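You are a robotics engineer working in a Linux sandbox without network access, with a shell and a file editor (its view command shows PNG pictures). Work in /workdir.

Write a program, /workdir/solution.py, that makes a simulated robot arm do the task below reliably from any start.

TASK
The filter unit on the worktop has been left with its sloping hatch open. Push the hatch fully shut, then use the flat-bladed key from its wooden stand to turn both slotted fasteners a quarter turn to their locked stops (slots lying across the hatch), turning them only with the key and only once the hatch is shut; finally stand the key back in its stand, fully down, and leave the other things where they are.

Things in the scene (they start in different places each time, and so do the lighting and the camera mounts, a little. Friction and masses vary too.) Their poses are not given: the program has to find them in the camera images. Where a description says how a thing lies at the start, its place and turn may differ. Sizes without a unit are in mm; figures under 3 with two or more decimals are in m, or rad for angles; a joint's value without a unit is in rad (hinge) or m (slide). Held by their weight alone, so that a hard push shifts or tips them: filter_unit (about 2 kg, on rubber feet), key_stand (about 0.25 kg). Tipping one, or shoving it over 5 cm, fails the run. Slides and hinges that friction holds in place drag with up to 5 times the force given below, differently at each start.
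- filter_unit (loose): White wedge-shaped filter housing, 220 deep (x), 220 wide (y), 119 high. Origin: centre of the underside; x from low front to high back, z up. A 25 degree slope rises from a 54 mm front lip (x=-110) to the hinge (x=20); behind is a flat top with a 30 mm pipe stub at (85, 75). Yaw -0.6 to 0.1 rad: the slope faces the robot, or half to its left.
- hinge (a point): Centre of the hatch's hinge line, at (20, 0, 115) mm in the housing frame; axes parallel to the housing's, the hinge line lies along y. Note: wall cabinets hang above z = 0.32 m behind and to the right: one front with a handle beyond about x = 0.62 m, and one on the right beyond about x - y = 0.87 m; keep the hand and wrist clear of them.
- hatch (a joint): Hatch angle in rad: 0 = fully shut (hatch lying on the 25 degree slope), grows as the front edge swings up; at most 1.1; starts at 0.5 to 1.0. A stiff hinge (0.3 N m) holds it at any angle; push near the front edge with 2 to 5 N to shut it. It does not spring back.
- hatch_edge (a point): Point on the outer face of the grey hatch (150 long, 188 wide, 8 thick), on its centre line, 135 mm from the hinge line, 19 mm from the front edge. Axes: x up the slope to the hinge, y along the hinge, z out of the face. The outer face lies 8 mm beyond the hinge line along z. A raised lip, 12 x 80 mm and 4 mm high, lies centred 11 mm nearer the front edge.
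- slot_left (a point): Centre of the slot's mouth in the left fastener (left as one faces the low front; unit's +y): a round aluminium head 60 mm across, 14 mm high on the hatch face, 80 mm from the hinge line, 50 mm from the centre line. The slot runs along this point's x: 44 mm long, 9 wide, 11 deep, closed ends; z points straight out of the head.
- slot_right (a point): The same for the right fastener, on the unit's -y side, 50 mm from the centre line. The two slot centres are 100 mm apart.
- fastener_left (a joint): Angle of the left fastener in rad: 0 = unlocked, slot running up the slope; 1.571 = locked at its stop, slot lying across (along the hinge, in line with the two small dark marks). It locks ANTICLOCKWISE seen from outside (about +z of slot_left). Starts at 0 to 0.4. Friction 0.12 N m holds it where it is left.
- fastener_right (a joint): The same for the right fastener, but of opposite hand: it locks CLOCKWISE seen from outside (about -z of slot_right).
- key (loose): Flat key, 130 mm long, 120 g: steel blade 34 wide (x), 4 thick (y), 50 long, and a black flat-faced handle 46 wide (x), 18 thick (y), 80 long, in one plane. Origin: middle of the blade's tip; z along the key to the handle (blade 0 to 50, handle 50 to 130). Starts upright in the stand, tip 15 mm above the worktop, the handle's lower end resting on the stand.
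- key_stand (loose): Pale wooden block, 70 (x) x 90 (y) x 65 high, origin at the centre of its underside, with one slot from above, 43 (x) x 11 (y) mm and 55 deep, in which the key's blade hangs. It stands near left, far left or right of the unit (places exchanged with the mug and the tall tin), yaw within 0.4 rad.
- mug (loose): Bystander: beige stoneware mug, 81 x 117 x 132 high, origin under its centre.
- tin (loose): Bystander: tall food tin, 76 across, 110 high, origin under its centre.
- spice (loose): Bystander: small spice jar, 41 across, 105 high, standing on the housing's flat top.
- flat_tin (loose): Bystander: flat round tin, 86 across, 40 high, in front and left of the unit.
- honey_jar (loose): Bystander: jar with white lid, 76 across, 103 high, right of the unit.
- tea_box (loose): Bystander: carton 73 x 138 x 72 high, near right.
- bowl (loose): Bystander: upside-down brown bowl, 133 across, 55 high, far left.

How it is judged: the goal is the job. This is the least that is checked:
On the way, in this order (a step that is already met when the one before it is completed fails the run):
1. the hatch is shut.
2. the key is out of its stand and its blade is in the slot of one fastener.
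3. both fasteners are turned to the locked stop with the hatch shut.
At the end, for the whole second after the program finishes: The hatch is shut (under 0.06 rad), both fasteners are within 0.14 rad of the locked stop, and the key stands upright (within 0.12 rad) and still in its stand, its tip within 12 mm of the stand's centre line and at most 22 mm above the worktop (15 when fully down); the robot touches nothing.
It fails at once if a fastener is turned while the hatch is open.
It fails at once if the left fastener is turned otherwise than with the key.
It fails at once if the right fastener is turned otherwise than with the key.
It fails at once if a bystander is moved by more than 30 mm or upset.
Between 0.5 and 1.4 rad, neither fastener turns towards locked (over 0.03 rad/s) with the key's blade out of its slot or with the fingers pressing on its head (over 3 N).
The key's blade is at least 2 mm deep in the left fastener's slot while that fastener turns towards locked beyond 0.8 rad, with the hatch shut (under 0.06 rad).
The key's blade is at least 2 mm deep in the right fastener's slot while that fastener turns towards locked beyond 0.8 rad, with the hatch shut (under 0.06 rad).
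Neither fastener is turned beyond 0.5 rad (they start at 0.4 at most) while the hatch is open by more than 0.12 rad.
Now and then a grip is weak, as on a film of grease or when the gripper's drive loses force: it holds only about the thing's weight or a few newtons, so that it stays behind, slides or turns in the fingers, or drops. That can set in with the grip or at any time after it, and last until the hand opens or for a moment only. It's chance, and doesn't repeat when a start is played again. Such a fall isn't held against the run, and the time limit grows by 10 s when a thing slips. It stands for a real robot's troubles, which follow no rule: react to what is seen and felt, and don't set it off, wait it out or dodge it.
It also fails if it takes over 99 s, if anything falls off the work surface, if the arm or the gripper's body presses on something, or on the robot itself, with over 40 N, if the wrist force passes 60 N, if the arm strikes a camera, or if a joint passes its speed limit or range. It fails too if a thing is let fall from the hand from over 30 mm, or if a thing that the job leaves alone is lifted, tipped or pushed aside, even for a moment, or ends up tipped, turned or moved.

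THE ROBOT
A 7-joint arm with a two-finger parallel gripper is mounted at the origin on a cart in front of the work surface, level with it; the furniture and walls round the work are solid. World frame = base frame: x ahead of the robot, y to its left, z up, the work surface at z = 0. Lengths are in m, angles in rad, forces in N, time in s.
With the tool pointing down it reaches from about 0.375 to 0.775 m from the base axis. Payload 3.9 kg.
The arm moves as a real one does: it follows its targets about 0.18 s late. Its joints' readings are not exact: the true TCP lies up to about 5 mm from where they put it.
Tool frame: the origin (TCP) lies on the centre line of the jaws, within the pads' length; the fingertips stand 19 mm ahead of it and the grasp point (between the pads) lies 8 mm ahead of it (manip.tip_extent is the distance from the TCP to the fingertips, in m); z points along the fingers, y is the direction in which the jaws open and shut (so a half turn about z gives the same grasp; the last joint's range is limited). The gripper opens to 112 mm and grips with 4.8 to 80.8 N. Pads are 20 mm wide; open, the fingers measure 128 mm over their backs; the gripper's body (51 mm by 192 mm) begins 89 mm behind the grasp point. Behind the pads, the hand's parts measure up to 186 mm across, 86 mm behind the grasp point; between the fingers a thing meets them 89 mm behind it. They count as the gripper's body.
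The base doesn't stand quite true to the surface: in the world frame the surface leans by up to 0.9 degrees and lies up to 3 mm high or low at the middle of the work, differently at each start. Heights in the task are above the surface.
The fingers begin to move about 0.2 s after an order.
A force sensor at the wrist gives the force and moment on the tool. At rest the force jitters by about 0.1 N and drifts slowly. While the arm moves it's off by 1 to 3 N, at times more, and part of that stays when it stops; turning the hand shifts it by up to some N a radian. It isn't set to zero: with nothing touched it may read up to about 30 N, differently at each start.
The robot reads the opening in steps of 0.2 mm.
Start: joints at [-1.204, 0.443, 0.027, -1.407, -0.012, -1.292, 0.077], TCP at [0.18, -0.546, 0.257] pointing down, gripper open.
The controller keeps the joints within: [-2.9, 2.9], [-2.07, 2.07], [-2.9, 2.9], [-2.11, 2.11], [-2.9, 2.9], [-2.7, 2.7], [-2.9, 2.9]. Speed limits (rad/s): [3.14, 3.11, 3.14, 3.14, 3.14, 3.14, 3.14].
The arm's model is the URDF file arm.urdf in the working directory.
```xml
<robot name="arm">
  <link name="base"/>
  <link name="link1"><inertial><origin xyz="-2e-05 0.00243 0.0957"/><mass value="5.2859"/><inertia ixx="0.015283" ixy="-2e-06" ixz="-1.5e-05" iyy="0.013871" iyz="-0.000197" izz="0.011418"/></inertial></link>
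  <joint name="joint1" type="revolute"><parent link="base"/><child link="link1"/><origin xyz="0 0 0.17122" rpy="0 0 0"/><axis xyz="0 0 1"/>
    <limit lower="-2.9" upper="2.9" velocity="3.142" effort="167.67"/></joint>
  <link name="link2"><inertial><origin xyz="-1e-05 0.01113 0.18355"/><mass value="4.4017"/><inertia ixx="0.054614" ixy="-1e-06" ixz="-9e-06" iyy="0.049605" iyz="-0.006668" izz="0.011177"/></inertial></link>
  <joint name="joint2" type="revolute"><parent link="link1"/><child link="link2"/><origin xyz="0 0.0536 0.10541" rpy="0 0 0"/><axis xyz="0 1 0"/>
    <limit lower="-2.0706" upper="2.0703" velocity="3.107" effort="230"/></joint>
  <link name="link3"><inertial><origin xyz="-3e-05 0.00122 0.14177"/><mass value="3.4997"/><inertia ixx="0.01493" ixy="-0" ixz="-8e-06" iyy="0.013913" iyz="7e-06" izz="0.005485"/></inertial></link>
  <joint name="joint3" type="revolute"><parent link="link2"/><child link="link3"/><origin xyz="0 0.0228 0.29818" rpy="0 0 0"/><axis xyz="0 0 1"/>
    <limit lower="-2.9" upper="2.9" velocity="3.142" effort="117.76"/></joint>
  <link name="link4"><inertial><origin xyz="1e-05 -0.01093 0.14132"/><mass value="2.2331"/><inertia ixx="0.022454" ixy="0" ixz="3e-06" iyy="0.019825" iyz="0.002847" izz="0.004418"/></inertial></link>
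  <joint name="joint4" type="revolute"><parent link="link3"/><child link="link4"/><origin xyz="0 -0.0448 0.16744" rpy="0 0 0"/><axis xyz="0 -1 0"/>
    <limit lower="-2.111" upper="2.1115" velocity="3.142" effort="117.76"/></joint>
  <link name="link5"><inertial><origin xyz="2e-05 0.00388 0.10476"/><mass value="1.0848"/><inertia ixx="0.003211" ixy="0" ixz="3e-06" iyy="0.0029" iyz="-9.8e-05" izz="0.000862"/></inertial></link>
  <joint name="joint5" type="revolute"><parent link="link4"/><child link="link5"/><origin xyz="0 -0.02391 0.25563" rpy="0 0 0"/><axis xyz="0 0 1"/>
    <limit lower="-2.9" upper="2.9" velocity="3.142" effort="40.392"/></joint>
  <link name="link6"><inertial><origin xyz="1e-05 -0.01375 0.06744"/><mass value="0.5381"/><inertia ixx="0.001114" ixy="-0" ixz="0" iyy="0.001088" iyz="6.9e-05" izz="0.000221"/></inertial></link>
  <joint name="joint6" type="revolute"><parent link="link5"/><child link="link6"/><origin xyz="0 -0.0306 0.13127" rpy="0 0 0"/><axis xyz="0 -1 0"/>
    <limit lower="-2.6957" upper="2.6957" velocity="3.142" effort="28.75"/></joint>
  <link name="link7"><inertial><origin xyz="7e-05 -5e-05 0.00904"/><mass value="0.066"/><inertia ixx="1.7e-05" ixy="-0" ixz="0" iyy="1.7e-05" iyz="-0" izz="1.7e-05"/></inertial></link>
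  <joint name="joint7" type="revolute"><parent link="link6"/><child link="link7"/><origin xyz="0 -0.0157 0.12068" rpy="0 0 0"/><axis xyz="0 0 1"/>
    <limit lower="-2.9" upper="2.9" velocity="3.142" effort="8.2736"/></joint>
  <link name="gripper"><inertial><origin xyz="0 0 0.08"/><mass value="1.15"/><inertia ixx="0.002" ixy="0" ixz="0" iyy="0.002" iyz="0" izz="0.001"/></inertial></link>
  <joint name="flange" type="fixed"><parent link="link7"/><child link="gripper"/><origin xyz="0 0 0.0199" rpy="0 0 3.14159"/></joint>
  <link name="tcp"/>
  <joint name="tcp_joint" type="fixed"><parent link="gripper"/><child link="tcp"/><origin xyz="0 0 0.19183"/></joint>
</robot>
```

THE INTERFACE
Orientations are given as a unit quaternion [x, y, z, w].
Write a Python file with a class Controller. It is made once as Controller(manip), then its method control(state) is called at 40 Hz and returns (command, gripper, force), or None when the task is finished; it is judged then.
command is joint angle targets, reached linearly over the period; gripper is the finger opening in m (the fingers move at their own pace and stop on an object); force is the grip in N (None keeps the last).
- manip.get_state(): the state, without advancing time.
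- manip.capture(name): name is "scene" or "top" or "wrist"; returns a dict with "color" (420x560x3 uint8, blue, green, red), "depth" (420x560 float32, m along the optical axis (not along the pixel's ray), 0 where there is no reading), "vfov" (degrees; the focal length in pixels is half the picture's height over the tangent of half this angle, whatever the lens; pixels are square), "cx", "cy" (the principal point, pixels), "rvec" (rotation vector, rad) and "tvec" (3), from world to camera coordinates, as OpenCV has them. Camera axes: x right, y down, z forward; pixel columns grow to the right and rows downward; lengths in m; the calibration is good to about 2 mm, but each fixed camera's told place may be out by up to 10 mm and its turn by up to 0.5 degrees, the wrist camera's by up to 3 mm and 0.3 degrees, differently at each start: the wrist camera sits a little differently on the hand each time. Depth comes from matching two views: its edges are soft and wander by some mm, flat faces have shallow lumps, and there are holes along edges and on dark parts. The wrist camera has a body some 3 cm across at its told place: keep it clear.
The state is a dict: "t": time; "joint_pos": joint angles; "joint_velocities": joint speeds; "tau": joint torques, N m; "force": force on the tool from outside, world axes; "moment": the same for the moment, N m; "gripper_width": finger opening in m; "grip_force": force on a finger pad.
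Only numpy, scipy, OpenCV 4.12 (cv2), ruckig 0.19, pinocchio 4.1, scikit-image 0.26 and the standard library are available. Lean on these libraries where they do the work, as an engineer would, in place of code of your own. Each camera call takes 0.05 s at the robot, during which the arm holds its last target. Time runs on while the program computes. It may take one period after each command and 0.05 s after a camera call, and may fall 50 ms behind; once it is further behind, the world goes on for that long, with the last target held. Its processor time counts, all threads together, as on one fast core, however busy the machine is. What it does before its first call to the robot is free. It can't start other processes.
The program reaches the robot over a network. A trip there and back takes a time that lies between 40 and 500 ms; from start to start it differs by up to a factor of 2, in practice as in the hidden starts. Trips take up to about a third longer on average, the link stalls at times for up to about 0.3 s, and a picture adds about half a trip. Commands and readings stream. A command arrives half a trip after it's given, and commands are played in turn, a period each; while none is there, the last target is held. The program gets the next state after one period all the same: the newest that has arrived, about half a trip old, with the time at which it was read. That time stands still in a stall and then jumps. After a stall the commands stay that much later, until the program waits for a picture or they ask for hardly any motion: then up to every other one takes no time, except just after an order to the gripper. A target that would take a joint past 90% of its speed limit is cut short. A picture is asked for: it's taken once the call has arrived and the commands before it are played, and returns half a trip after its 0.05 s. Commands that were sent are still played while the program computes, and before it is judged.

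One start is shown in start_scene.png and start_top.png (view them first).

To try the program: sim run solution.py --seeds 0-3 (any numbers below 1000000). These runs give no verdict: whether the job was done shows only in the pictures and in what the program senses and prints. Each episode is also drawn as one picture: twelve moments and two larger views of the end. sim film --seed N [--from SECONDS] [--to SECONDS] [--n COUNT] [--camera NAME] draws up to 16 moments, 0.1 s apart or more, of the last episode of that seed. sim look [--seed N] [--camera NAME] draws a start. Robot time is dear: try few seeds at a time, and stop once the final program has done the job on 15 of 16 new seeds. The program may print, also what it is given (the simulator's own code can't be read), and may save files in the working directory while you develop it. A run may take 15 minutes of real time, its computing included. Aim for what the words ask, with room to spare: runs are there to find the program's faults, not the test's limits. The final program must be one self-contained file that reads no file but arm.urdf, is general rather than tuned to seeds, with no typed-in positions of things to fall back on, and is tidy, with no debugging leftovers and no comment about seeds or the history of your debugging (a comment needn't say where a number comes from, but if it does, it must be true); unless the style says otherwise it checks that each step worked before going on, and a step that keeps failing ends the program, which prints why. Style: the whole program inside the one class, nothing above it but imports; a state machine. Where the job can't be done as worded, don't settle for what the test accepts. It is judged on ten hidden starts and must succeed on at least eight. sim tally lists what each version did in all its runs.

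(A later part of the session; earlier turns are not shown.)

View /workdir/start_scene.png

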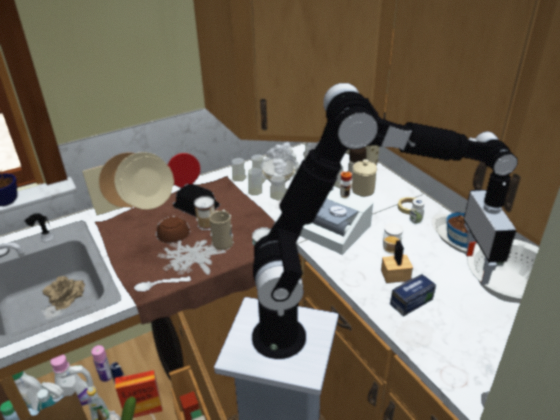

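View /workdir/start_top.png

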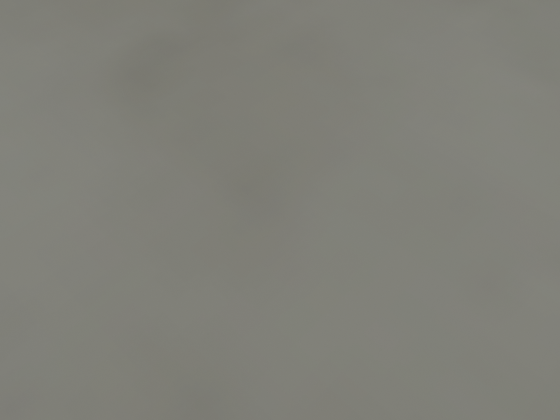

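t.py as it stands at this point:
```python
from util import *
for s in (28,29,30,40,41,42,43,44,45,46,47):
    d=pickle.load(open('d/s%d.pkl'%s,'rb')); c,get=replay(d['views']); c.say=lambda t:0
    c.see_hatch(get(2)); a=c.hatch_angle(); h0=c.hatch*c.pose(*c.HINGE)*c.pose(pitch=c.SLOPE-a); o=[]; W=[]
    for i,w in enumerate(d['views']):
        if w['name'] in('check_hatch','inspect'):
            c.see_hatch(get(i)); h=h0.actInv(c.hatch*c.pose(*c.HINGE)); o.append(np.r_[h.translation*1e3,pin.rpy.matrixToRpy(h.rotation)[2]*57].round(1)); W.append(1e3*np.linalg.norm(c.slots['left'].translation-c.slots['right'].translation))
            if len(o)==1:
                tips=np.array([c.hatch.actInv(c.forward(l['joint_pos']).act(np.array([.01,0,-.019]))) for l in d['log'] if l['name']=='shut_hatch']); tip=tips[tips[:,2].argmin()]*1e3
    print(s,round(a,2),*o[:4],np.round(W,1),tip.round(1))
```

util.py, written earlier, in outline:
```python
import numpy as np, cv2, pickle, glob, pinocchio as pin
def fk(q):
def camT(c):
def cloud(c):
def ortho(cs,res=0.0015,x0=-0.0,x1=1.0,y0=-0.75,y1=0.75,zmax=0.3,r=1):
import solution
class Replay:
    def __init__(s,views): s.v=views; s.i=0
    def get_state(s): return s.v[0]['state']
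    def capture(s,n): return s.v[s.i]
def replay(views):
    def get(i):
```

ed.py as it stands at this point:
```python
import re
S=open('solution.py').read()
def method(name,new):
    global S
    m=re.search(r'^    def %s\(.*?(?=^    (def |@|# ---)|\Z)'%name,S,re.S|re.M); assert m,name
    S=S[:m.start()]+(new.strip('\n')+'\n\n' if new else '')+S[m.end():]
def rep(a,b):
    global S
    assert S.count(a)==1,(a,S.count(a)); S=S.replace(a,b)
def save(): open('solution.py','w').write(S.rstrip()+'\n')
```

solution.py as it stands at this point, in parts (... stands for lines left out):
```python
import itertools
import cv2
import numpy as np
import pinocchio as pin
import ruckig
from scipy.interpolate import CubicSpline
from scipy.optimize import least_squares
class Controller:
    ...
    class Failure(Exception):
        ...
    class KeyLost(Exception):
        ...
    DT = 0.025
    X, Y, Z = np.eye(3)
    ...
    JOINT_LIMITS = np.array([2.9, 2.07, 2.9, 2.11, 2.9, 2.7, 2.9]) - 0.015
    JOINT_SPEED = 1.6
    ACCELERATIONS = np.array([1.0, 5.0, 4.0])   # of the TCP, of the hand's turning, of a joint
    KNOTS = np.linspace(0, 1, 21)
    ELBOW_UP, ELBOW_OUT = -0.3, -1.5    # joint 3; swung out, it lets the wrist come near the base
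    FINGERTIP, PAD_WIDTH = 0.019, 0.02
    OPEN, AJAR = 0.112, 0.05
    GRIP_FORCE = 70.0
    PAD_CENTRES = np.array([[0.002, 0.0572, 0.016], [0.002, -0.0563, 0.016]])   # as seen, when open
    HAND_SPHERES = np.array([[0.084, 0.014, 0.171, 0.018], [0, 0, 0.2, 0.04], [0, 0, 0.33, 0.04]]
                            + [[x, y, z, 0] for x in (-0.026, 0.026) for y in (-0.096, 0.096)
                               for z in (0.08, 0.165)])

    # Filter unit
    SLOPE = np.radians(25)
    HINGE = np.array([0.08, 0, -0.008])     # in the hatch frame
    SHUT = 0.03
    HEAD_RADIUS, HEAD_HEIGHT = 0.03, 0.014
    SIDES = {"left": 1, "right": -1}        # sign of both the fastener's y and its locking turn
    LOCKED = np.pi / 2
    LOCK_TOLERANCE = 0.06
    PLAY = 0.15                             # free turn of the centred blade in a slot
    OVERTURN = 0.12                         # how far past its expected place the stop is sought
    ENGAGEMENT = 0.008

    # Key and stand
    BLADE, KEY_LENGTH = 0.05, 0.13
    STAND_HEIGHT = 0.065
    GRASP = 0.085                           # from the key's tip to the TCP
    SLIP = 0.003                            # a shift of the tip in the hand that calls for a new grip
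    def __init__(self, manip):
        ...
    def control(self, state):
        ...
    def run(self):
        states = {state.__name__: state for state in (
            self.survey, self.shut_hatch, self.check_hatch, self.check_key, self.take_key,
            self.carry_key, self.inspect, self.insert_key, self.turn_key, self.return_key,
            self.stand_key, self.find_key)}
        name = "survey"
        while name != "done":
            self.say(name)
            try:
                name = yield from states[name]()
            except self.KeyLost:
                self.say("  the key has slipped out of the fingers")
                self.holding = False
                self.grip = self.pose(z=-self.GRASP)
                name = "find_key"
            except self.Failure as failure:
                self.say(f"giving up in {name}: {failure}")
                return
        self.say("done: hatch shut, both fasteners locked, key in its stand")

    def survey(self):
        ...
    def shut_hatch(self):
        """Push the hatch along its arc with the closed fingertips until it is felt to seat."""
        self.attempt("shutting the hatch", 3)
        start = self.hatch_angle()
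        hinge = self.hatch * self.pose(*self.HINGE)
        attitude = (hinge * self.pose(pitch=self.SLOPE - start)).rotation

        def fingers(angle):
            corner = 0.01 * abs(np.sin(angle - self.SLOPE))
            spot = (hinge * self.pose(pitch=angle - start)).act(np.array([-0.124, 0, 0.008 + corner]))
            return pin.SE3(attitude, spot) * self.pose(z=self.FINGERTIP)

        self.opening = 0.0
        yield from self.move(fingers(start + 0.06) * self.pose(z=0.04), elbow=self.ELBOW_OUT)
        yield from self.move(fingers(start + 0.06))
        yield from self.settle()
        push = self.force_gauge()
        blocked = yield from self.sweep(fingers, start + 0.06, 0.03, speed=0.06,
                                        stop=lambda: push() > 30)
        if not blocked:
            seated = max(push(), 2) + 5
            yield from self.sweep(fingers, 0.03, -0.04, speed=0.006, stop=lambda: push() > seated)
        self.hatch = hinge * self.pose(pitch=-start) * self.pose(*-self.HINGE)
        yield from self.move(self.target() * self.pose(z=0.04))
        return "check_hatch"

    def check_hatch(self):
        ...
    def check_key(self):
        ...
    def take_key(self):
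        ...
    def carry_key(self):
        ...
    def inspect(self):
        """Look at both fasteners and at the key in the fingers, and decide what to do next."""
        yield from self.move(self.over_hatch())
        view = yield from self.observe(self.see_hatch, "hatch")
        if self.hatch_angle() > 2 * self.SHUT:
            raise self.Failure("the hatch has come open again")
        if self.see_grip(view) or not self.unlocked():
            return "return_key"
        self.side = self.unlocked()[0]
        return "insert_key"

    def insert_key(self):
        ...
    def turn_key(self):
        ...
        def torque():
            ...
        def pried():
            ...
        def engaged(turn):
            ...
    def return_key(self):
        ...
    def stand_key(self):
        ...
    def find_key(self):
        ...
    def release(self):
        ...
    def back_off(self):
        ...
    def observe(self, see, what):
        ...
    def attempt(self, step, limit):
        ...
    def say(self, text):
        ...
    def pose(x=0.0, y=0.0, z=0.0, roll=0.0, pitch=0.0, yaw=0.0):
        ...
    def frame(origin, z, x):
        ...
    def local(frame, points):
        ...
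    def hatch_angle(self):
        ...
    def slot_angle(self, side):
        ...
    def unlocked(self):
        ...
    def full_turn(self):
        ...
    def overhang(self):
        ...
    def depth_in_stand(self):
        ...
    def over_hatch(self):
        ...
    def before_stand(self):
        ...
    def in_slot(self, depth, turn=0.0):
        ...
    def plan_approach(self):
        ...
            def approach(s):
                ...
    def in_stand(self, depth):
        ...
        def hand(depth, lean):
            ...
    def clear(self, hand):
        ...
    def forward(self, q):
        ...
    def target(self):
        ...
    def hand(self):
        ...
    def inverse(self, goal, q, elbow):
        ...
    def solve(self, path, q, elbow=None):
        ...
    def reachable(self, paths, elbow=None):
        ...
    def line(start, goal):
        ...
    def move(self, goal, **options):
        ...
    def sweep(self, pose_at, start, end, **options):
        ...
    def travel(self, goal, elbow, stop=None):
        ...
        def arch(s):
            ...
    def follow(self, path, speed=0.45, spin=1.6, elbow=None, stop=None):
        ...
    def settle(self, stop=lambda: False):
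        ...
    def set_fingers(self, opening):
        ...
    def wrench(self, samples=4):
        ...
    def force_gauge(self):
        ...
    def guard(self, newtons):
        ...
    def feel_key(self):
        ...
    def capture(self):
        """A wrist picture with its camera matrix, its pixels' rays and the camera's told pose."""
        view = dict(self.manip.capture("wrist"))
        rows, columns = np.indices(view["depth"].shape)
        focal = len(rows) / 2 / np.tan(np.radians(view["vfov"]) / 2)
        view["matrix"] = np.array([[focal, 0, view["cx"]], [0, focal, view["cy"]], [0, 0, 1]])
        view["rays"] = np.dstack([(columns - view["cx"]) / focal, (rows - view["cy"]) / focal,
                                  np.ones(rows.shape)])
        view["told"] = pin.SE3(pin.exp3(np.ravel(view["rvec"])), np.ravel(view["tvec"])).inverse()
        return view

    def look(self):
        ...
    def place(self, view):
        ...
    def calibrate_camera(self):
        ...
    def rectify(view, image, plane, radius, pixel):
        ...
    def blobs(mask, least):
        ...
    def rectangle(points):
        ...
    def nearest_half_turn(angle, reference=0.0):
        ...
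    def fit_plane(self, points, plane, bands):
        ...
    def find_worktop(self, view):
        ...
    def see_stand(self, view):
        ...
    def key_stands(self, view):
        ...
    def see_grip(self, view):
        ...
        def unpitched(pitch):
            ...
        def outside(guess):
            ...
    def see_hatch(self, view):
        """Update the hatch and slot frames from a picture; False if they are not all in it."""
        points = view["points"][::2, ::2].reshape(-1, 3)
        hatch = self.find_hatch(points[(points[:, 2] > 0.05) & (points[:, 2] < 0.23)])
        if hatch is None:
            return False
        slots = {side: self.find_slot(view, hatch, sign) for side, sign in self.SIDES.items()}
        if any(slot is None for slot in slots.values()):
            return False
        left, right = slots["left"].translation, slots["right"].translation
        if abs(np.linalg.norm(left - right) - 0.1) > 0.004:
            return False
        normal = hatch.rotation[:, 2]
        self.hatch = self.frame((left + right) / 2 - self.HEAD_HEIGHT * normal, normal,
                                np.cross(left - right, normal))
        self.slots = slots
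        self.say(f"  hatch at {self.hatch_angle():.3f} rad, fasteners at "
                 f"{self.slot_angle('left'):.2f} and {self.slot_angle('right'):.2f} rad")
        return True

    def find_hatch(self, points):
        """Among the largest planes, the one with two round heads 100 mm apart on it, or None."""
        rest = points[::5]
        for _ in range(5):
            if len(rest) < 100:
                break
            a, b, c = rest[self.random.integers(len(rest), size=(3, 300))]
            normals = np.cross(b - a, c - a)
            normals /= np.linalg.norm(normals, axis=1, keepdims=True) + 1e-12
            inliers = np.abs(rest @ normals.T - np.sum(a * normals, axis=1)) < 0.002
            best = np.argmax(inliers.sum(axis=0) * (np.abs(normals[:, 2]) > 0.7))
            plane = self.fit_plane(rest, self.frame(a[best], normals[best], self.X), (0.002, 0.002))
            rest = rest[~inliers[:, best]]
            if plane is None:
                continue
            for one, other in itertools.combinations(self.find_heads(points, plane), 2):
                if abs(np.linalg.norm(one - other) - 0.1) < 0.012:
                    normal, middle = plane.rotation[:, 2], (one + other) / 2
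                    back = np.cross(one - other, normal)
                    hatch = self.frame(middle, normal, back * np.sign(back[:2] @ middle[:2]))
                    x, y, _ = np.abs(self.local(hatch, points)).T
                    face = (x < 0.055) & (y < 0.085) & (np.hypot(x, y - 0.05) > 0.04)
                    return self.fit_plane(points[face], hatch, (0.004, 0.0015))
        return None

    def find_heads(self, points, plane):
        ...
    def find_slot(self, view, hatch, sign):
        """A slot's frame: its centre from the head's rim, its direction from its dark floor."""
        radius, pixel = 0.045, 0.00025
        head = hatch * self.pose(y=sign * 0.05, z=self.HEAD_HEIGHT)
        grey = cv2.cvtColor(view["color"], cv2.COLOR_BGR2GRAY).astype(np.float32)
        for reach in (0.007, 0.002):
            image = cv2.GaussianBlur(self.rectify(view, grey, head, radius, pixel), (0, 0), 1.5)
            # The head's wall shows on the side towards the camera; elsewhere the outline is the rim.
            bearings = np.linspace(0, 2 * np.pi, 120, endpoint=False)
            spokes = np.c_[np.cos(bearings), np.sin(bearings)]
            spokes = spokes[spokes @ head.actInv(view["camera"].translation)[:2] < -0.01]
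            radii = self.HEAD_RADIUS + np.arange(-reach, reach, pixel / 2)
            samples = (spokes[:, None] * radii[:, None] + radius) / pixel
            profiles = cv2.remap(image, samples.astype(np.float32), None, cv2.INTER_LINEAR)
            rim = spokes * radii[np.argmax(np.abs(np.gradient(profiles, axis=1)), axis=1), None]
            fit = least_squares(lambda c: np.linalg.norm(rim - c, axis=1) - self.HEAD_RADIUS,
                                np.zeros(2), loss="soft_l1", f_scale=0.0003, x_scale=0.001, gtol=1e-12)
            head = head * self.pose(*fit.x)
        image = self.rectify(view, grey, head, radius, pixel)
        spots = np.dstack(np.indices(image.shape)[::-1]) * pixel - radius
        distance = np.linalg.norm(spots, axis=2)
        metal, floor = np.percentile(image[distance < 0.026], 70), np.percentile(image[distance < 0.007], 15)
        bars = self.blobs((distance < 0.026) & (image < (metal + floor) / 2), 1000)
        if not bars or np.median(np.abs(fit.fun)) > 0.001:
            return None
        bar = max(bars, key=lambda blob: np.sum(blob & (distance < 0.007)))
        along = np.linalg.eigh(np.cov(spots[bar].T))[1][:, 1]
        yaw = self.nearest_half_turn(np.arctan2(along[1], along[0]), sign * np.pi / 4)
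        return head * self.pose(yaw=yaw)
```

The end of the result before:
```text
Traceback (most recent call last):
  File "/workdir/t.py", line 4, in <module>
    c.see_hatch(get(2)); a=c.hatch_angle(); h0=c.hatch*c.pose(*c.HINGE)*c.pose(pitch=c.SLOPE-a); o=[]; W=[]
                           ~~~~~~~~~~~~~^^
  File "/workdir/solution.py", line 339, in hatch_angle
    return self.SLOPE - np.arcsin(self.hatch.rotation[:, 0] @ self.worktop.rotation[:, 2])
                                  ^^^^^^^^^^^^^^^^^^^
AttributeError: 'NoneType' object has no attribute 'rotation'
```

```bash
cd /workdir; sed -i 's/\[:2\] < -0.01\]/[:2] < 0]/' solution.py; python3 t.py
```

```text
Traceback (most recent call last):
  File "/workdir/t.py", line 4, in <module>
    c.see_hatch(get(2)); a=c.hatch_angle(); h0=c.hatch*c.pose(*c.HINGE)*c.pose(pitch=c.SLOPE-a); o=[]; W=[]
                           ~~~~~~~~~~~~~^^
  File "/workdir/solution.py", line 339, in hatch_angle
    return self.SLOPE - np.arcsin(self.hatch.rotation[:, 0] @ self.worktop.rotation[:, 2])
                                  ^^^^^^^^^^^^^^^^^^^
AttributeError: 'NoneType' object has no attribute 'rotation'
```

```bash
cd /workdir; cat > t2.py <<'E'
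from util import *
ims=[]
for s,i in ((28,2),(28,3),(47,3),(42,8)):
    d=pickle.load(open('d/s%d.pkl'%s,'rb')); c,get=replay(d['views']); v=get(i)
    P=v['points'][::2,::2].reshape(-1,3); h=c.find_hatch(P[(P[:,2]>.05)&(P[:,2]<.23)]); print(sp(h))
    for sg in(1,-1):
        sl=c.find_slot(v,h,sg); print(sl is not None and sp(h.actInv(sl)))
        im=c.rectify(v,v['color'],sl if sl is not None else h*c.pose(y=.05*sg,z=.014),.04,.0002); cv2.circle(im,(200,200),150,(0,255,0));cv2.rectangle(im,(90,178),(310,222),(0,0,255)); ims.append(im)
cv2.imwrite('m.png',np.vstack([np.hstack(ims[i:i+4]) for i in(0,4)]))
E
python3 t2.py
```

View /workdir/m.png

```text
None
Traceback (most recent call last):
  File "/workdir/t2.py", line 7, in <module>
    sl=c.find_slot(v,h,sg); print(sl is not None and sp(h.actInv(sl)))
  File "/workdir/solution.py", line 766, in find_slot
    head = hatch * self.pose(y=sign * 0.05, z=self.HEAD_HEIGHT)
           ~~~~~~^~~~~~~~~~~~~~~~~~~~~~~~~~~~~~~~~~~~~~~~~~~~~~
TypeError: unsupported operand type(s) for *: 'NoneType' and 'SE3'
```

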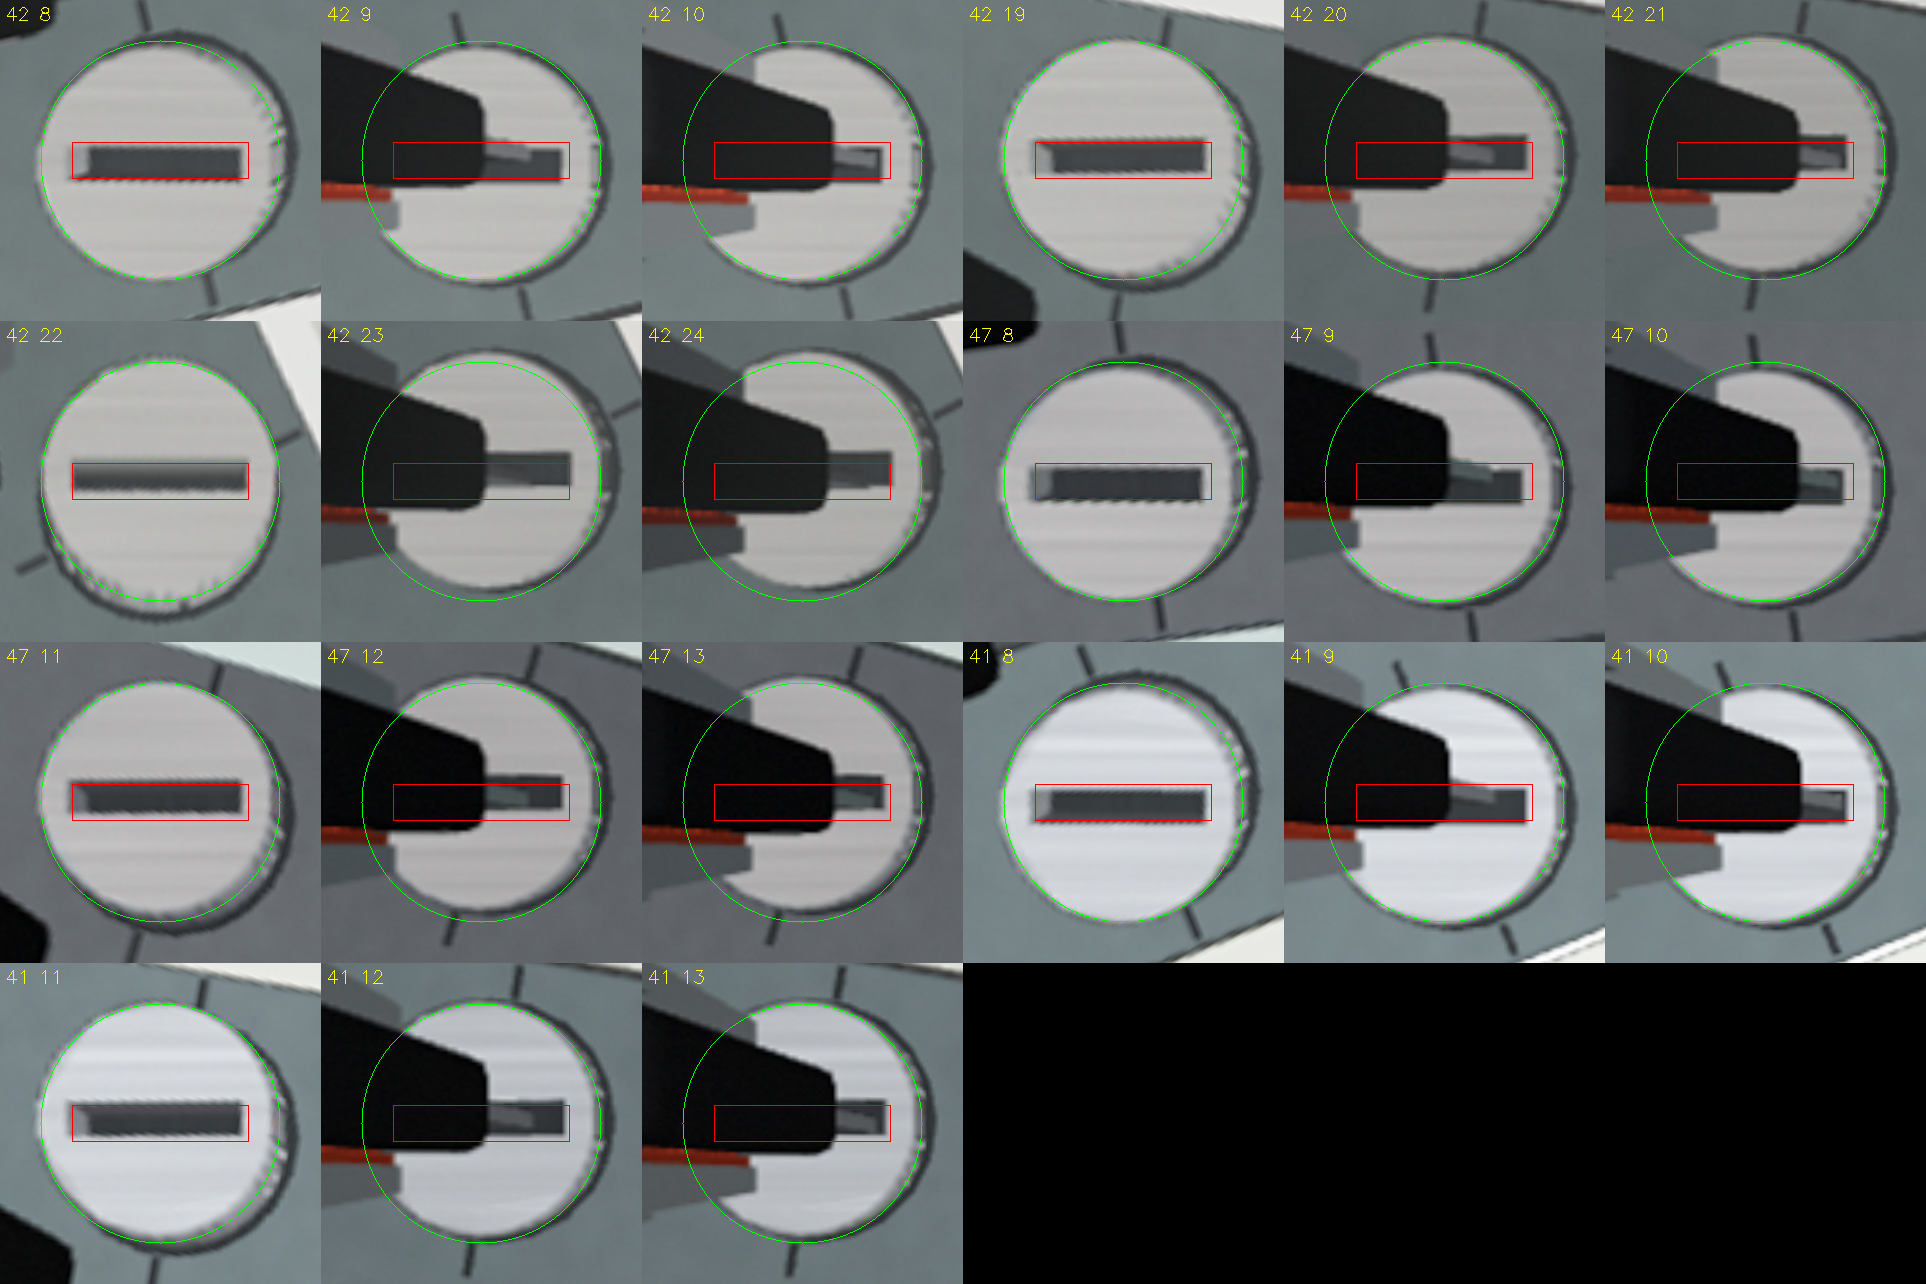

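```bash
cd /workdir; cat > e2.py <<'E'
from ed import *
rep('''        points = view["points"][::2, ::2].reshape(-1, 3)
        hatch = self.find_hatch(points[(points[:, 2] > 0.05) & (points[:, 2] < 0.23)])
''','''        hatch = self.find_hatch(view)
''')
rep('''    def find_hatch(self, points):
        """Among the largest planes, the one with two round heads 100 mm apart on it, or None."""
        rest = points[::5]
        for _ in range(5):
            if len(rest) < 100:
                break
            a, b, c = rest[self.random.integers(len(rest), size=(3, 300))]
''','''    def find_hatch(self, view):
        """Among the large evenly shaded planes, the one with two heads 100 mm apart, or None."""
        points, shades = view["points"][::2, ::2].reshape(-1, 3), view["grey"][::2, ::2].ravel()
        raised = (points[:, 2] > 0.05) & (points[:, 2] < 0.23)
        points = points[raised]
        order = np.argsort(shades[raised][::5])
        rest, shades = points[::5][order], shades[raised][::5][order]
        for _ in range(6):
            if len(rest) < 150:
                break
            picks = self.random.integers(len(rest) - 100, size=200) + self.random.integers(100, size=(3, 200))
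            a, b, c = rest[picks]
''')
rep('''            inliers = np.abs(rest @ normals.T - np.sum(a * normals, axis=1)) < 0.002
''','''            inliers = np.abs(rest @ normals.T - np.sum(a * normals, axis=1)) < 0.0015
            inliers &= np.abs(shades[:, None] - shades[picks[0]]) < 20
''')
rep('''            plane = self.fit_plane(rest, self.frame(a[best], normals[best], self.X), (0.002, 0.002))
            rest = rest[~inliers[:, best]]
''','''            inliers = inliers[:, best]
            plane = self.fit_plane(rest[inliers], self.frame(a[best], normals[best], self.X), (0.0015, 0.001))
            rest, shades = rest[~inliers], shades[~inliers]
''')
rep('''        grey = cv2.cvtColor(view["color"], cv2.COLOR_BGR2GRAY).astype(np.float32)
''','')
import ed
ed.S=ed.S.replace("self.rectify(view, grey,",'self.rectify(view, view["grey"],')
rep('''        view["told"] = ''','''        view["grey"] = cv2.cvtColor(view["color"], cv2.COLOR_BGR2GRAY).astype(np.float32)
        view["told"] = ''')
ed.S+='''
    def aim_at_slot(self, view):
        """Correct the slot's place by its end that shows beside the hovering blade."""
        radius, pixel, reach = 0.036, 0.0002, 25
        slot = self.slots[self.side] * self.pose(yaw=self.flip)
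        image = self.rectify(view, view["grey"], slot, radius, pixel)
        y, x = np.indices(image.shape) * pixel - radius
        model = ((x > 0.022) | (np.abs(y) > 0.0045)).astype(np.float32)
        (top, left), (bottom, right) = np.argwhere((np.abs(x - 0.021) < 0.0041) & (np.abs(y) < 0.0091))[[0, -1]]
        match = cv2.matchTemplate(image[top - reach:bottom + reach, left - reach:right + reach],
                                  model[top:bottom, left:right], cv2.TM_CCOEFF_NORMED)
        _, score, _, best = cv2.minMaxLoc(match)
        if score > 0.7:
            self.slots[self.side].translation = slot.act(np.r_[np.subtract(best, reach) * pixel, 0])
'''
save()
E
python3 e2.py; wc -l solution.py; grep 'def ' solution.py | sort | uniq -d; python3 t.py; cat > t2.py <<'E'
from util import *
for s in (28,29,30,40,41,42,43,44,45,46,47):
    d=pickle.load(open('d/s%d.pkl'%s,'rb')); c,get=replay(d['views']); c.say=lambda t:0; o=[]
    for i,w in enumerate(d['views']):
        if i==2 or w['name'] in('check_hatch','inspect'):
            v=get(i); o.append(sum(c.see_hatch(v) for k in range(10)))
        if w['name']=='insert_key' and d['views'][i-1]['name']=='inspect':
            c.side=c.unlocked()[0]; a=c.slots[c.side].copy(); c.aim_at_slot(get(i)); o.append((a.actInv(c.slots[c.side]).translation[:2]*1e3).round(1))
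    print(s,*o)
E
python3 t2.py
```

```text
811 solution.py
28 0.52 [ 1.8 -1.4 -0.7  0. ] [ 1.7 -1.3 -0.8  0. ] [ 2.4 -1.8 -0.8  0.1] [ 2.5 -2.  -0.7  0.1] [98.6 98.6 99.1 99.7] [-36.2   1.5   0.7]
29 0.76 [ 3.5 -3.3 -1.1 -0.4] [ 3.5 -3.4 -1.  -0.3] [ 3.6 -3.3 -0.9 -0.4] [ 4.  -3.2 -1.  -0.5] [98.6 98.6 98.9 99.4] [-38.2   3.4  -0.3]
30 0.85 [ 3.4 -1.6 -1.9  0.1] [ 3.3 -1.7 -1.9 -0.1] [ 7.1 -3.6 -1.9  1. ] [ 7.2 -3.6 -1.8  1.2] [98.4 98.5 99.1 99.6] [-38.5   2.3   0.5]
40 0.58 [ 3.4 -0.5 -0.8  0. ] [ 3.3 -0.5 -0.8 -0. ] [ 3.5 -0.5 -0.8 -0.1] [ 3.7 -0.3 -0.8 -0. ] [98.6 98.6 98.9 99.3] [-37.8   0.6   0.1]
41 0.71 [ 2.6 -0.9 -0.8 -0.2] [ 2.5 -0.9 -1.  -0.1] [ 2.6 -0.8 -0.9 -0.2] [ 2.6 -1.  -0.8 -0.2] [98.6 98.5 99.  99.5] [-37.1   0.5   0.1]
42 0.99 [ 2.7 -2.1 -2.  -0.2] [ 2.7 -2.  -2.1 -0.1] [ 3.3 -2.3 -2.  -0.1] [ 3.4 -2.3 -2.  -0.1] [98.4 98.3 98.7 98.7 99.1 99.1 99.  99. ] [-37.1   1.2   0.4]
43 0.67 [ 1.7 -1.7 -1.2 -0.3] [ 1.8 -1.6 -1.3 -0.3] [ 1.9 -1.5 -1.3 -0.4] [ 1.9 -1.5 -1.2 -0.2] [98.6 98.6 99.1 99.5] [-35.7  -1.1   0.5]
44 0.55 [ 3.3 -1.8 -0.7 -0.4] [ 3.4 -1.8 -0.6 -0.4] [ 3.3 -1.7 -0.6 -0.4] [ 3.5 -1.5 -0.6 -0.4] [98.  98.1 98.1 98.6 99.3] [-37.9   0.8  -0.7]
45 0.6 [ 2.9 -1.3 -1.4 -0.2] [ 2.9 -1.2 -1.4 -0.2] [ 4.8 -1.9 -1.5  0.5] [ 5.7 -2.  -1.3  0.3] [98.6 98.7 98.8 99.5] [-37.1   0.7  -0.2]
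46 0.97 [ 3.1 -2.5 -2.3 -0.1] [ 3.  -2.6 -2.2 -0.2] [ 3.1 -2.5 -2.2 -0.3] [ 3.3 -2.5 -2.2 -0.2] [98.3 98.2 98.6 99. ] [-37.9   2.4   0.7]
47 0.85 [ 4.  -1.9 -2.  -0.4] [ 4.1 -1.8 -2.1 -0.3] [ 5.7 -3.6 -1.9  0.4] [ 5.9 -3.7 -2.   0.6] [97.4 97.5 98.  98.4] [-39.5   1.4  -2. ]
28 10 10 10 [-1.8  1. ] 10 [-0.8 -1.8] 10
29 10 10 10 [-1.8  0.6] 10 [-1.4 -1.6] 10
30 10 10 10 [-2.2  1.4] 8 [-1.2 -1.8] 10
40 10 10 10 [-1.4  0.6] 10 [-0.8 -1.4] 10
41 10 10 10 [-1.4  1. ] 10 [-1.2 -1.4] 10
42 10 10 10 [-1.8  1.4] 10 10 [-1.4 -1.8] 10 [ 0.6 -3.2] 10 [ 0.4 -3.2] 10 [ 0.6 -3.2] 10
43 10 10 10 [-1.6  1.4] 10 [-1.2 -1.6] 10
44 10 10 5 10 [-2.   1.2] 10 [-1.4 -1.8] 10
45 10 10 10 [-2.2  0.2] 10 [-1. -2.] 10
46 10 10 10 [-1.8  0.6] 10 [-1.2 -2.2] 10
47 10 10 10 [-2.6  1.4] 10 [-1.6 -2.4] 9
```

```bash
cd /workdir; cat > e3.py <<'E'
from ed import *
rep("head = hatch * self.pose(y=sign * 0.05, z=self.HEAD_HEIGHT)","head = hatch * self.pose(y=sign * 0.05, z=self.RIM_HEIGHT)")
rep('''            head = head * self.pose(*fit.x)
''','''            head = head * self.pose(*fit.x)
        head = head * self.pose(z=self.HEAD_HEIGHT - self.RIM_HEIGHT)
''')
rep("0.03, 0.014\n","0.03, 0.014\n    RIM_HEIGHT = 0.01                       # where the outline of a head's rounded edge lies\n")
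save()
E
python3 e3.py; python3 t2.py; cat > t3.py <<'E'
from util import *
for s in (28,29,30,40,41,42,43,44,45,46,47):
    d=pickle.load(open('d/s%d.pkl'%s,'rb')); c,get=replay(d['views']); c.say=lambda t:0; v=get(3); c.see_hatch(v)
    P=v['points'].reshape(-1,3); U=c.hatch*c.pose(*c.HINGE)*c.pose(pitch=c.SLOPE); x,y,z=c.local(U,P).T
    top=c.fit_plane(P[(x>.02)&(x<.08)&(abs(y)<.1)],U*c.pose(z=.004),(.006,.002))
    x,y,z=c.local(c.hatch,P).T; k=(abs(y)>.099)&(abs(y)<.105)&(z>-.02)
    w=c.find_worktop(v)
    print(s,round(c.hatch_angle(),3),sp(U.actInv(top)),[round(np.median(z[k&(abs(x-a)<.015)])*1e3,1) for a in(-.04,0,.05)],sp(U.actInv(w)).split('][')[1],sp(U.actInv(c.worktop)).split('][')[1],w.actInv(U.translation)[2].round(4))
d=pickle.load(open('d/s44.pkl','rb')); c,get=replay(d['views']); i=[w['name'] for w in d['views']].index('inspect'); v=get(i); c.say=lambda t:0
fh=c.find_heads
def f(p,pl):
    r=fh(p,pl); print('   ',sp(pl),len(r)); return r
c.find_heads=f
for k in range(5): print(sp(c.find_hatch(v)))
E
python3 t3.py; sim film --seed 47 --from 8.5 --to 13 --n 6 --camera wrist
```

```text
28 10 10 10 [0.4 0. ] 10 [0.8 0.4] 10
29 10 10 10 [ 0.6 -0.2] 10 [0.6 0.2] 10
30 10 10 10 [-0.   0.2] 8 [0.4 0.2] 10
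40 10 10 10 [ 0.8 -0.2] 10 [1.4 0.2] 10
41 10 10 10 [ 0.6 -0.4] 10 [1.  0.2] 10
42 10 10 10 [0.4 0.2] 10 10 [ 0.8 -0.2] 10 [ 0.6 -0.4] 10 [ 0.4 -0.4] 10 [ 0.6 -0.4] 10
43 10 10 10 [ 0.4 -0. ] 10 [0.4 0.4] 10
44 10 10 5 10 [-0.   0.2] 10 [ 0.4 -0. ] 10
45 10 10 10 [ 0.2 -0.6] 10 [0.8 0. ] 10
46 10 10 10 [0.4 0. ] 10 [ 0.8 -0.4] 10
47 10 10 10 [-0.2  0.4] 10 [ 0.2 -0.4] 9
28 -0.001 [-0.  -0.   4.5][-0.    -0.001 -0.   ] [np.float64(-8.1), np.float64(-8.0), np.float64(-7.9)] 0.004 0.004 0.832]  0.002 -0.001  0.832] 0.1148
29 -0.001 [-0.   0.   4.4][-0.001 -0.001 -0.   ] [np.float64(-7.8), np.float64(-8.1), np.float64(-8.0)] 0.001 0.002 0.737]  0.002 -0.     0.737] 0.115
30 0.001 [-0.   0.   4.4][-0.    -0.001  0.   ] [np.float64(-8.0), np.float64(-7.9), np.float64(-7.9)] 0.003 0.003 0.565]  0.001 -0.001  0.565] 0.115
40 -0.002 [-0.  -0.   4.4][ 0.001  0.    -0.   ] [np.float64(-8.2), np.float64(-7.9), np.float64(-8.1)] 0.004 0.003 0.828] 0.002 0.    0.828] 0.1148
41 -0.002 [-0.   0.   4.3][-0.001  0.001 -0.   ] [np.float64(-8.0), np.float64(-7.9), np.float64(-8.1)] 0.003 0.005 0.377] 0.002 0.001 0.377] 0.1149
42 -0.001 [-0.  -0.   4.3][-0.001  0.    -0.   ] [np.float64(-7.9), np.float64(-7.8), np.float64(-8.0)] 0.003 0.005 0.409] 0.001 0.001 0.409] 0.1147
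43 -0.001 [-0.  -0.   4.4][ 0.001 -0.    -0.   ] [np.float64(-7.7), np.float64(-8.0), np.float64(-7.8)] 0.004 0.004 0.189] 0.001 0.001 0.189] 0.1147
44 -0.001 [-0.  -0.   4.3][-0.  0. -0.] [np.float64(-8.0), np.float64(-8.1), np.float64(-7.9)] 0.003 0.004 0.535]  0.002 -0.     0.535] 0.115
45 -0.0 [-0.  -0.   4.4][ 0. -0.  0.] [np.float64(-7.9), np.float64(-7.9), np.float64(-7.9)] 0.002 0.002 0.61 ]  0.002 -0.001  0.61 ] 0.115
46 0.0 [-0.  -0.   4.3][ 0.    -0.001 -0.   ] [np.float64(-8.1), np.float64(-8.2), np.float64(-7.9)] 0.004 0.004 0.416]  0.002 -0.001  0.416] 0.1147
47 0.016 [ 0.  -0.   3.9][-0.001 -0.018  0.   ] [np.float64(-10.0), np.float64(-9.3), np.float64(-8.4)] -0.007 -0.011  0.591] -0.008 -0.014  0.591] 0.1146
    [678.8 -98.6 119. ][-0.012 -0.001  0.   ] 0
    [529.1 -18.7  76.3][-0.261 -0.363  0.092] 1
    [550.9   5.   94.7][-0.26  -0.36   0.096] 0
    [ 532.4 -175.1  107.9][-0.264 -0.363  0.097] 0
    [ 576.4 -301.8  104.6][0.007 0.031 0.001] 0
None
    [ 667.9 -104.   119.1][-0.012 -0.001  0.   ] 0
    [511.2   1.7  63.9][-0.263 -0.362  0.095] 2
[536.1 -53.1  87.7][-0.004 -0.444 -0.544]
    [705.2 -37.3 118.4][-0.013 -0.002  0.   ] 0
    [461.5 -81.7  64.7][-0.264 -0.362  0.097] 2
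[536.  -53.3  87.7][-0.008 -0.444 -0.534]
    [ 571.4 -124.3  119.8][-0.263 -0.361  0.096] 1
    [689.5 -83.3 118.9][-0.011 -0.002  0.   ] 0
    [545.8   3.8  92.9][-0.26  -0.362  0.096] 0
    [641.7   9.4 105.8][-0.263 -0.363  0.095] 0
    [621.3 -74.3 117.5][0.071 0.08  0.006] 0
None
    [ 588.  -140.2  119.3][-0.013 -0.003  0.   ] 0
    [ 575.6 -111.2  118.2][-0.262 -0.362  0.093] 2
[535.8 -53.8  87.8][-0.007 -0.444 -0.537]
picture: /workdir/pics/part_0_47.png
```

```bash
cd /workdir; python3 t.py; cat > t3.py <<'E'
from util import *
d=pickle.load(open('d/s47.pkl','rb')); c,get=replay(d['views']); c.say=lambda t:0; c.see_hatch(get(3))
for l in d['log'][::8]:
    if 8<l['t']<12.6: print(round(l['t'],1),*[(c.hatch.actInv(c.forward(l[k]).act(np.array([.01,0,-.019])))*1e3).round(1) for k in('joint_pos','q')],(c.hatch.rotation.T@(l['force']-d['log'][240]['force'])).round(1))
cv2.imwrite('m.png',np.hstack(ortho([d['views'][i] for i in(1,2,3)],res=.0008,x0=.3,x1=.8,y0=-.35,y1=.25,zmax=.25,r=2)))
E
python3 t3.py
```

View /workdir/pics/part_0_47.png

```text
28 0.52 [-0.6 -3.5 -1.7  0. ] [-0.6 -3.5 -1.7 -0. ] [ 0.  -3.9 -1.8  0.1] [ 0.1 -4.1 -1.7  0.1] [100.5 100.6 100.9 101.4] [-33.8   1.8   0.7]
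29 0.76 [-1.3 -2.5 -1.2 -0.2] [-1.3 -2.5 -1.2 -0.3] [-1.3 -2.4 -1.1 -0.3] [-0.9 -2.4 -1.1 -0.5] [100.4 100.4 100.8 101.1] [-35.8   3.9  -0.3]
30 0.85 [-1.8 -3.4 -1.6  0. ] [-1.8 -3.4 -1.6 -0.1] [ 2.  -5.4 -1.6  1. ] [ 2.  -5.4 -1.5  1.1] [100.3 100.4 100.9 101.3] [-36.1   2.7   0.5]
40 0.58 [ 0.1 -2.3 -1.6  0. ] [ 0.1 -2.3 -1.6 -0. ] [ 0.1 -2.3 -1.6 -0.1] [ 0.4 -2.  -1.6 -0. ] [100.5 100.5 100.7 101. ] [-35.4   0.9   0.1]
41 0.71 [-1.7 -2.2 -1.2 -0.2] [-1.8 -2.1 -1.4 -0.1] [-1.7 -1.9 -1.3 -0.2] [-1.7 -2.2 -1.2 -0.2] [100.5 100.5 100.9 101.3] [-34.7   0.9   0.1]
42 0.99 [-2.8 -2.7 -1.  -0.2] [-2.8 -2.7 -1.  -0.2] [-2.2 -2.9 -0.9 -0. ] [-2.2 -2.9 -1.  -0.1] [100.2 100.2 100.6 100.5 100.8 100.8 100.8 100.8] [-34.7   1.5   0.4]
43 0.67 [-2.5 -1.9 -1.7 -0.3] [-2.4 -1.9 -1.8 -0.2] [-2.3 -1.8 -1.9 -0.3] [-2.3 -1.8 -1.8 -0.2] [100.5 100.6 101.  101.3] [-33.4  -0.7   0.5]
44 0.55 [-0.4 -2.  -1.5 -0.4] [-0.4 -2.  -1.5 -0.3] [-0.3 -2.  -1.4 -0.3] [-0.3 -1.7 -1.5 -0.4] [100.  100.   99.9 100.5 101.1] [-35.5   1.2  -0.7]
45 0.6 [-1.7 -2.1 -2.  -0.2] [-1.7 -2.1 -2.  -0.2] [ 0.3 -2.8 -2.1  0.6] [ 1.1 -2.9 -2.   0.2] [100.5 100.6 100.7 101.2] [-34.7   1.   -0.2]
46 0.97 [-3.1 -3.1 -0.9 -0.1] [-3.2 -3.2 -0.8 -0.1] [-3.1 -3.1 -0.9 -0.2] [-3.  -3.1 -0.9 -0.1] [100.1 100.2 100.5 100.8] [-35.5   2.8   0.7]
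47 0.85 [-1.4 -1.9 -1.4 -0.3] [-1.4 -1.8 -1.6 -0.2] [ 0.2 -3.8 -1.4  0.5] [ 0.4 -3.8 -1.5  0.7] [ 99.3  99.4  99.7 100.1] [-37.3   1.7  -2. ]
8.0 [-26.2  -0.8  39.4] [-32.8   1.5  18.9] [ 1.1 -5.3  6.6]
8.2 [-30.1  -0.   30. ] [-34.8   1.5   8.8] [ 1.9 -7.1  6.1]
8.4 [-33.6   1.5  20.1] [-35.3   1.5   5. ] [ 2.  -6.8  6.2]
8.6 [-35.7   1.5  10.4] [-35.3   1.5   5. ] [ 1.9 -6.2  5.8]
8.8 [-36.4   1.5   6.5] [-35.3   1.5   5. ] [ 1.7 -5.9  5.8]
9.0 [-36.4   1.5   6.1] [-35.3   1.5   5. ] [ 1.8 -6.6  6. ]
9.2 [-36.4   1.5   6.1] [-35.3   1.5   5. ] [ 1.8 -6.6  6.1]
9.4 [-36.4   1.5   6.1] [-35.3   1.5   5. ] [ 2.  -6.3  5.8]
9.6 [-36.4   1.5   6.1] [-35.4   1.5   3.9] [ 1.6 -6.6  6. ]
9.8 [-36.6   1.7   5.6] [-35.5   1.5   2.7] [ 1.6 -6.2  5.9]
10.0 [-36.7   1.8   4.4] [-35.7   1.5   1.5] [ 0.8 -5.8  6.3]
10.2 [-36.8   1.8   3.2] [-35.8   1.5   0.3] [ 0.4 -5.2  6.1]
10.4 [-36.9   1.8   2.1] [-35.8   1.5  -0.9] [ 0.2 -5.2  6.6]
10.6 [-37.    1.8   0.9] [-35.9   1.5  -2. ] [ 0.4 -5.1  6.6]
10.8 [-37.2   1.7  -0.3] [-36.    1.5  -3. ] [ 0.5 -4.8  6.5]
11.0 [-37.3   1.7  -1.5] [-36.    1.5  -3. ] [ 0.5 -4.5  6.5]
11.2 [-37.3   1.7  -2. ] [-36.    1.5  -3. ] [ 0.5 -4.5  6.2]
11.4 [-37.3   1.7  -2. ] [-36.    1.5  -3. ] [ 0.4 -4.8  6.3]
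11.6 [-37.3   1.7  -2. ] [-36.    1.5  -3. ] [ 0.5 -4.6  6. ]
11.8 [-37.3   1.7  -2. ] [-36.    1.5  -3. ] [ 0.3 -4.5  6.2]
12.0 [-37.3   1.7  -2. ] [-31.9   1.5   6. ] [ 0.4 -4.5  6.1]
12.2 [-37.3   1.6  -1.8] [-21.3   1.5  29.8] [ 0.1 -2.   1.7]
12.4 [-28.4   0.5  14.6] [-19.6   1.5  33.6] [-0.2 -0.1 -0.9]
```

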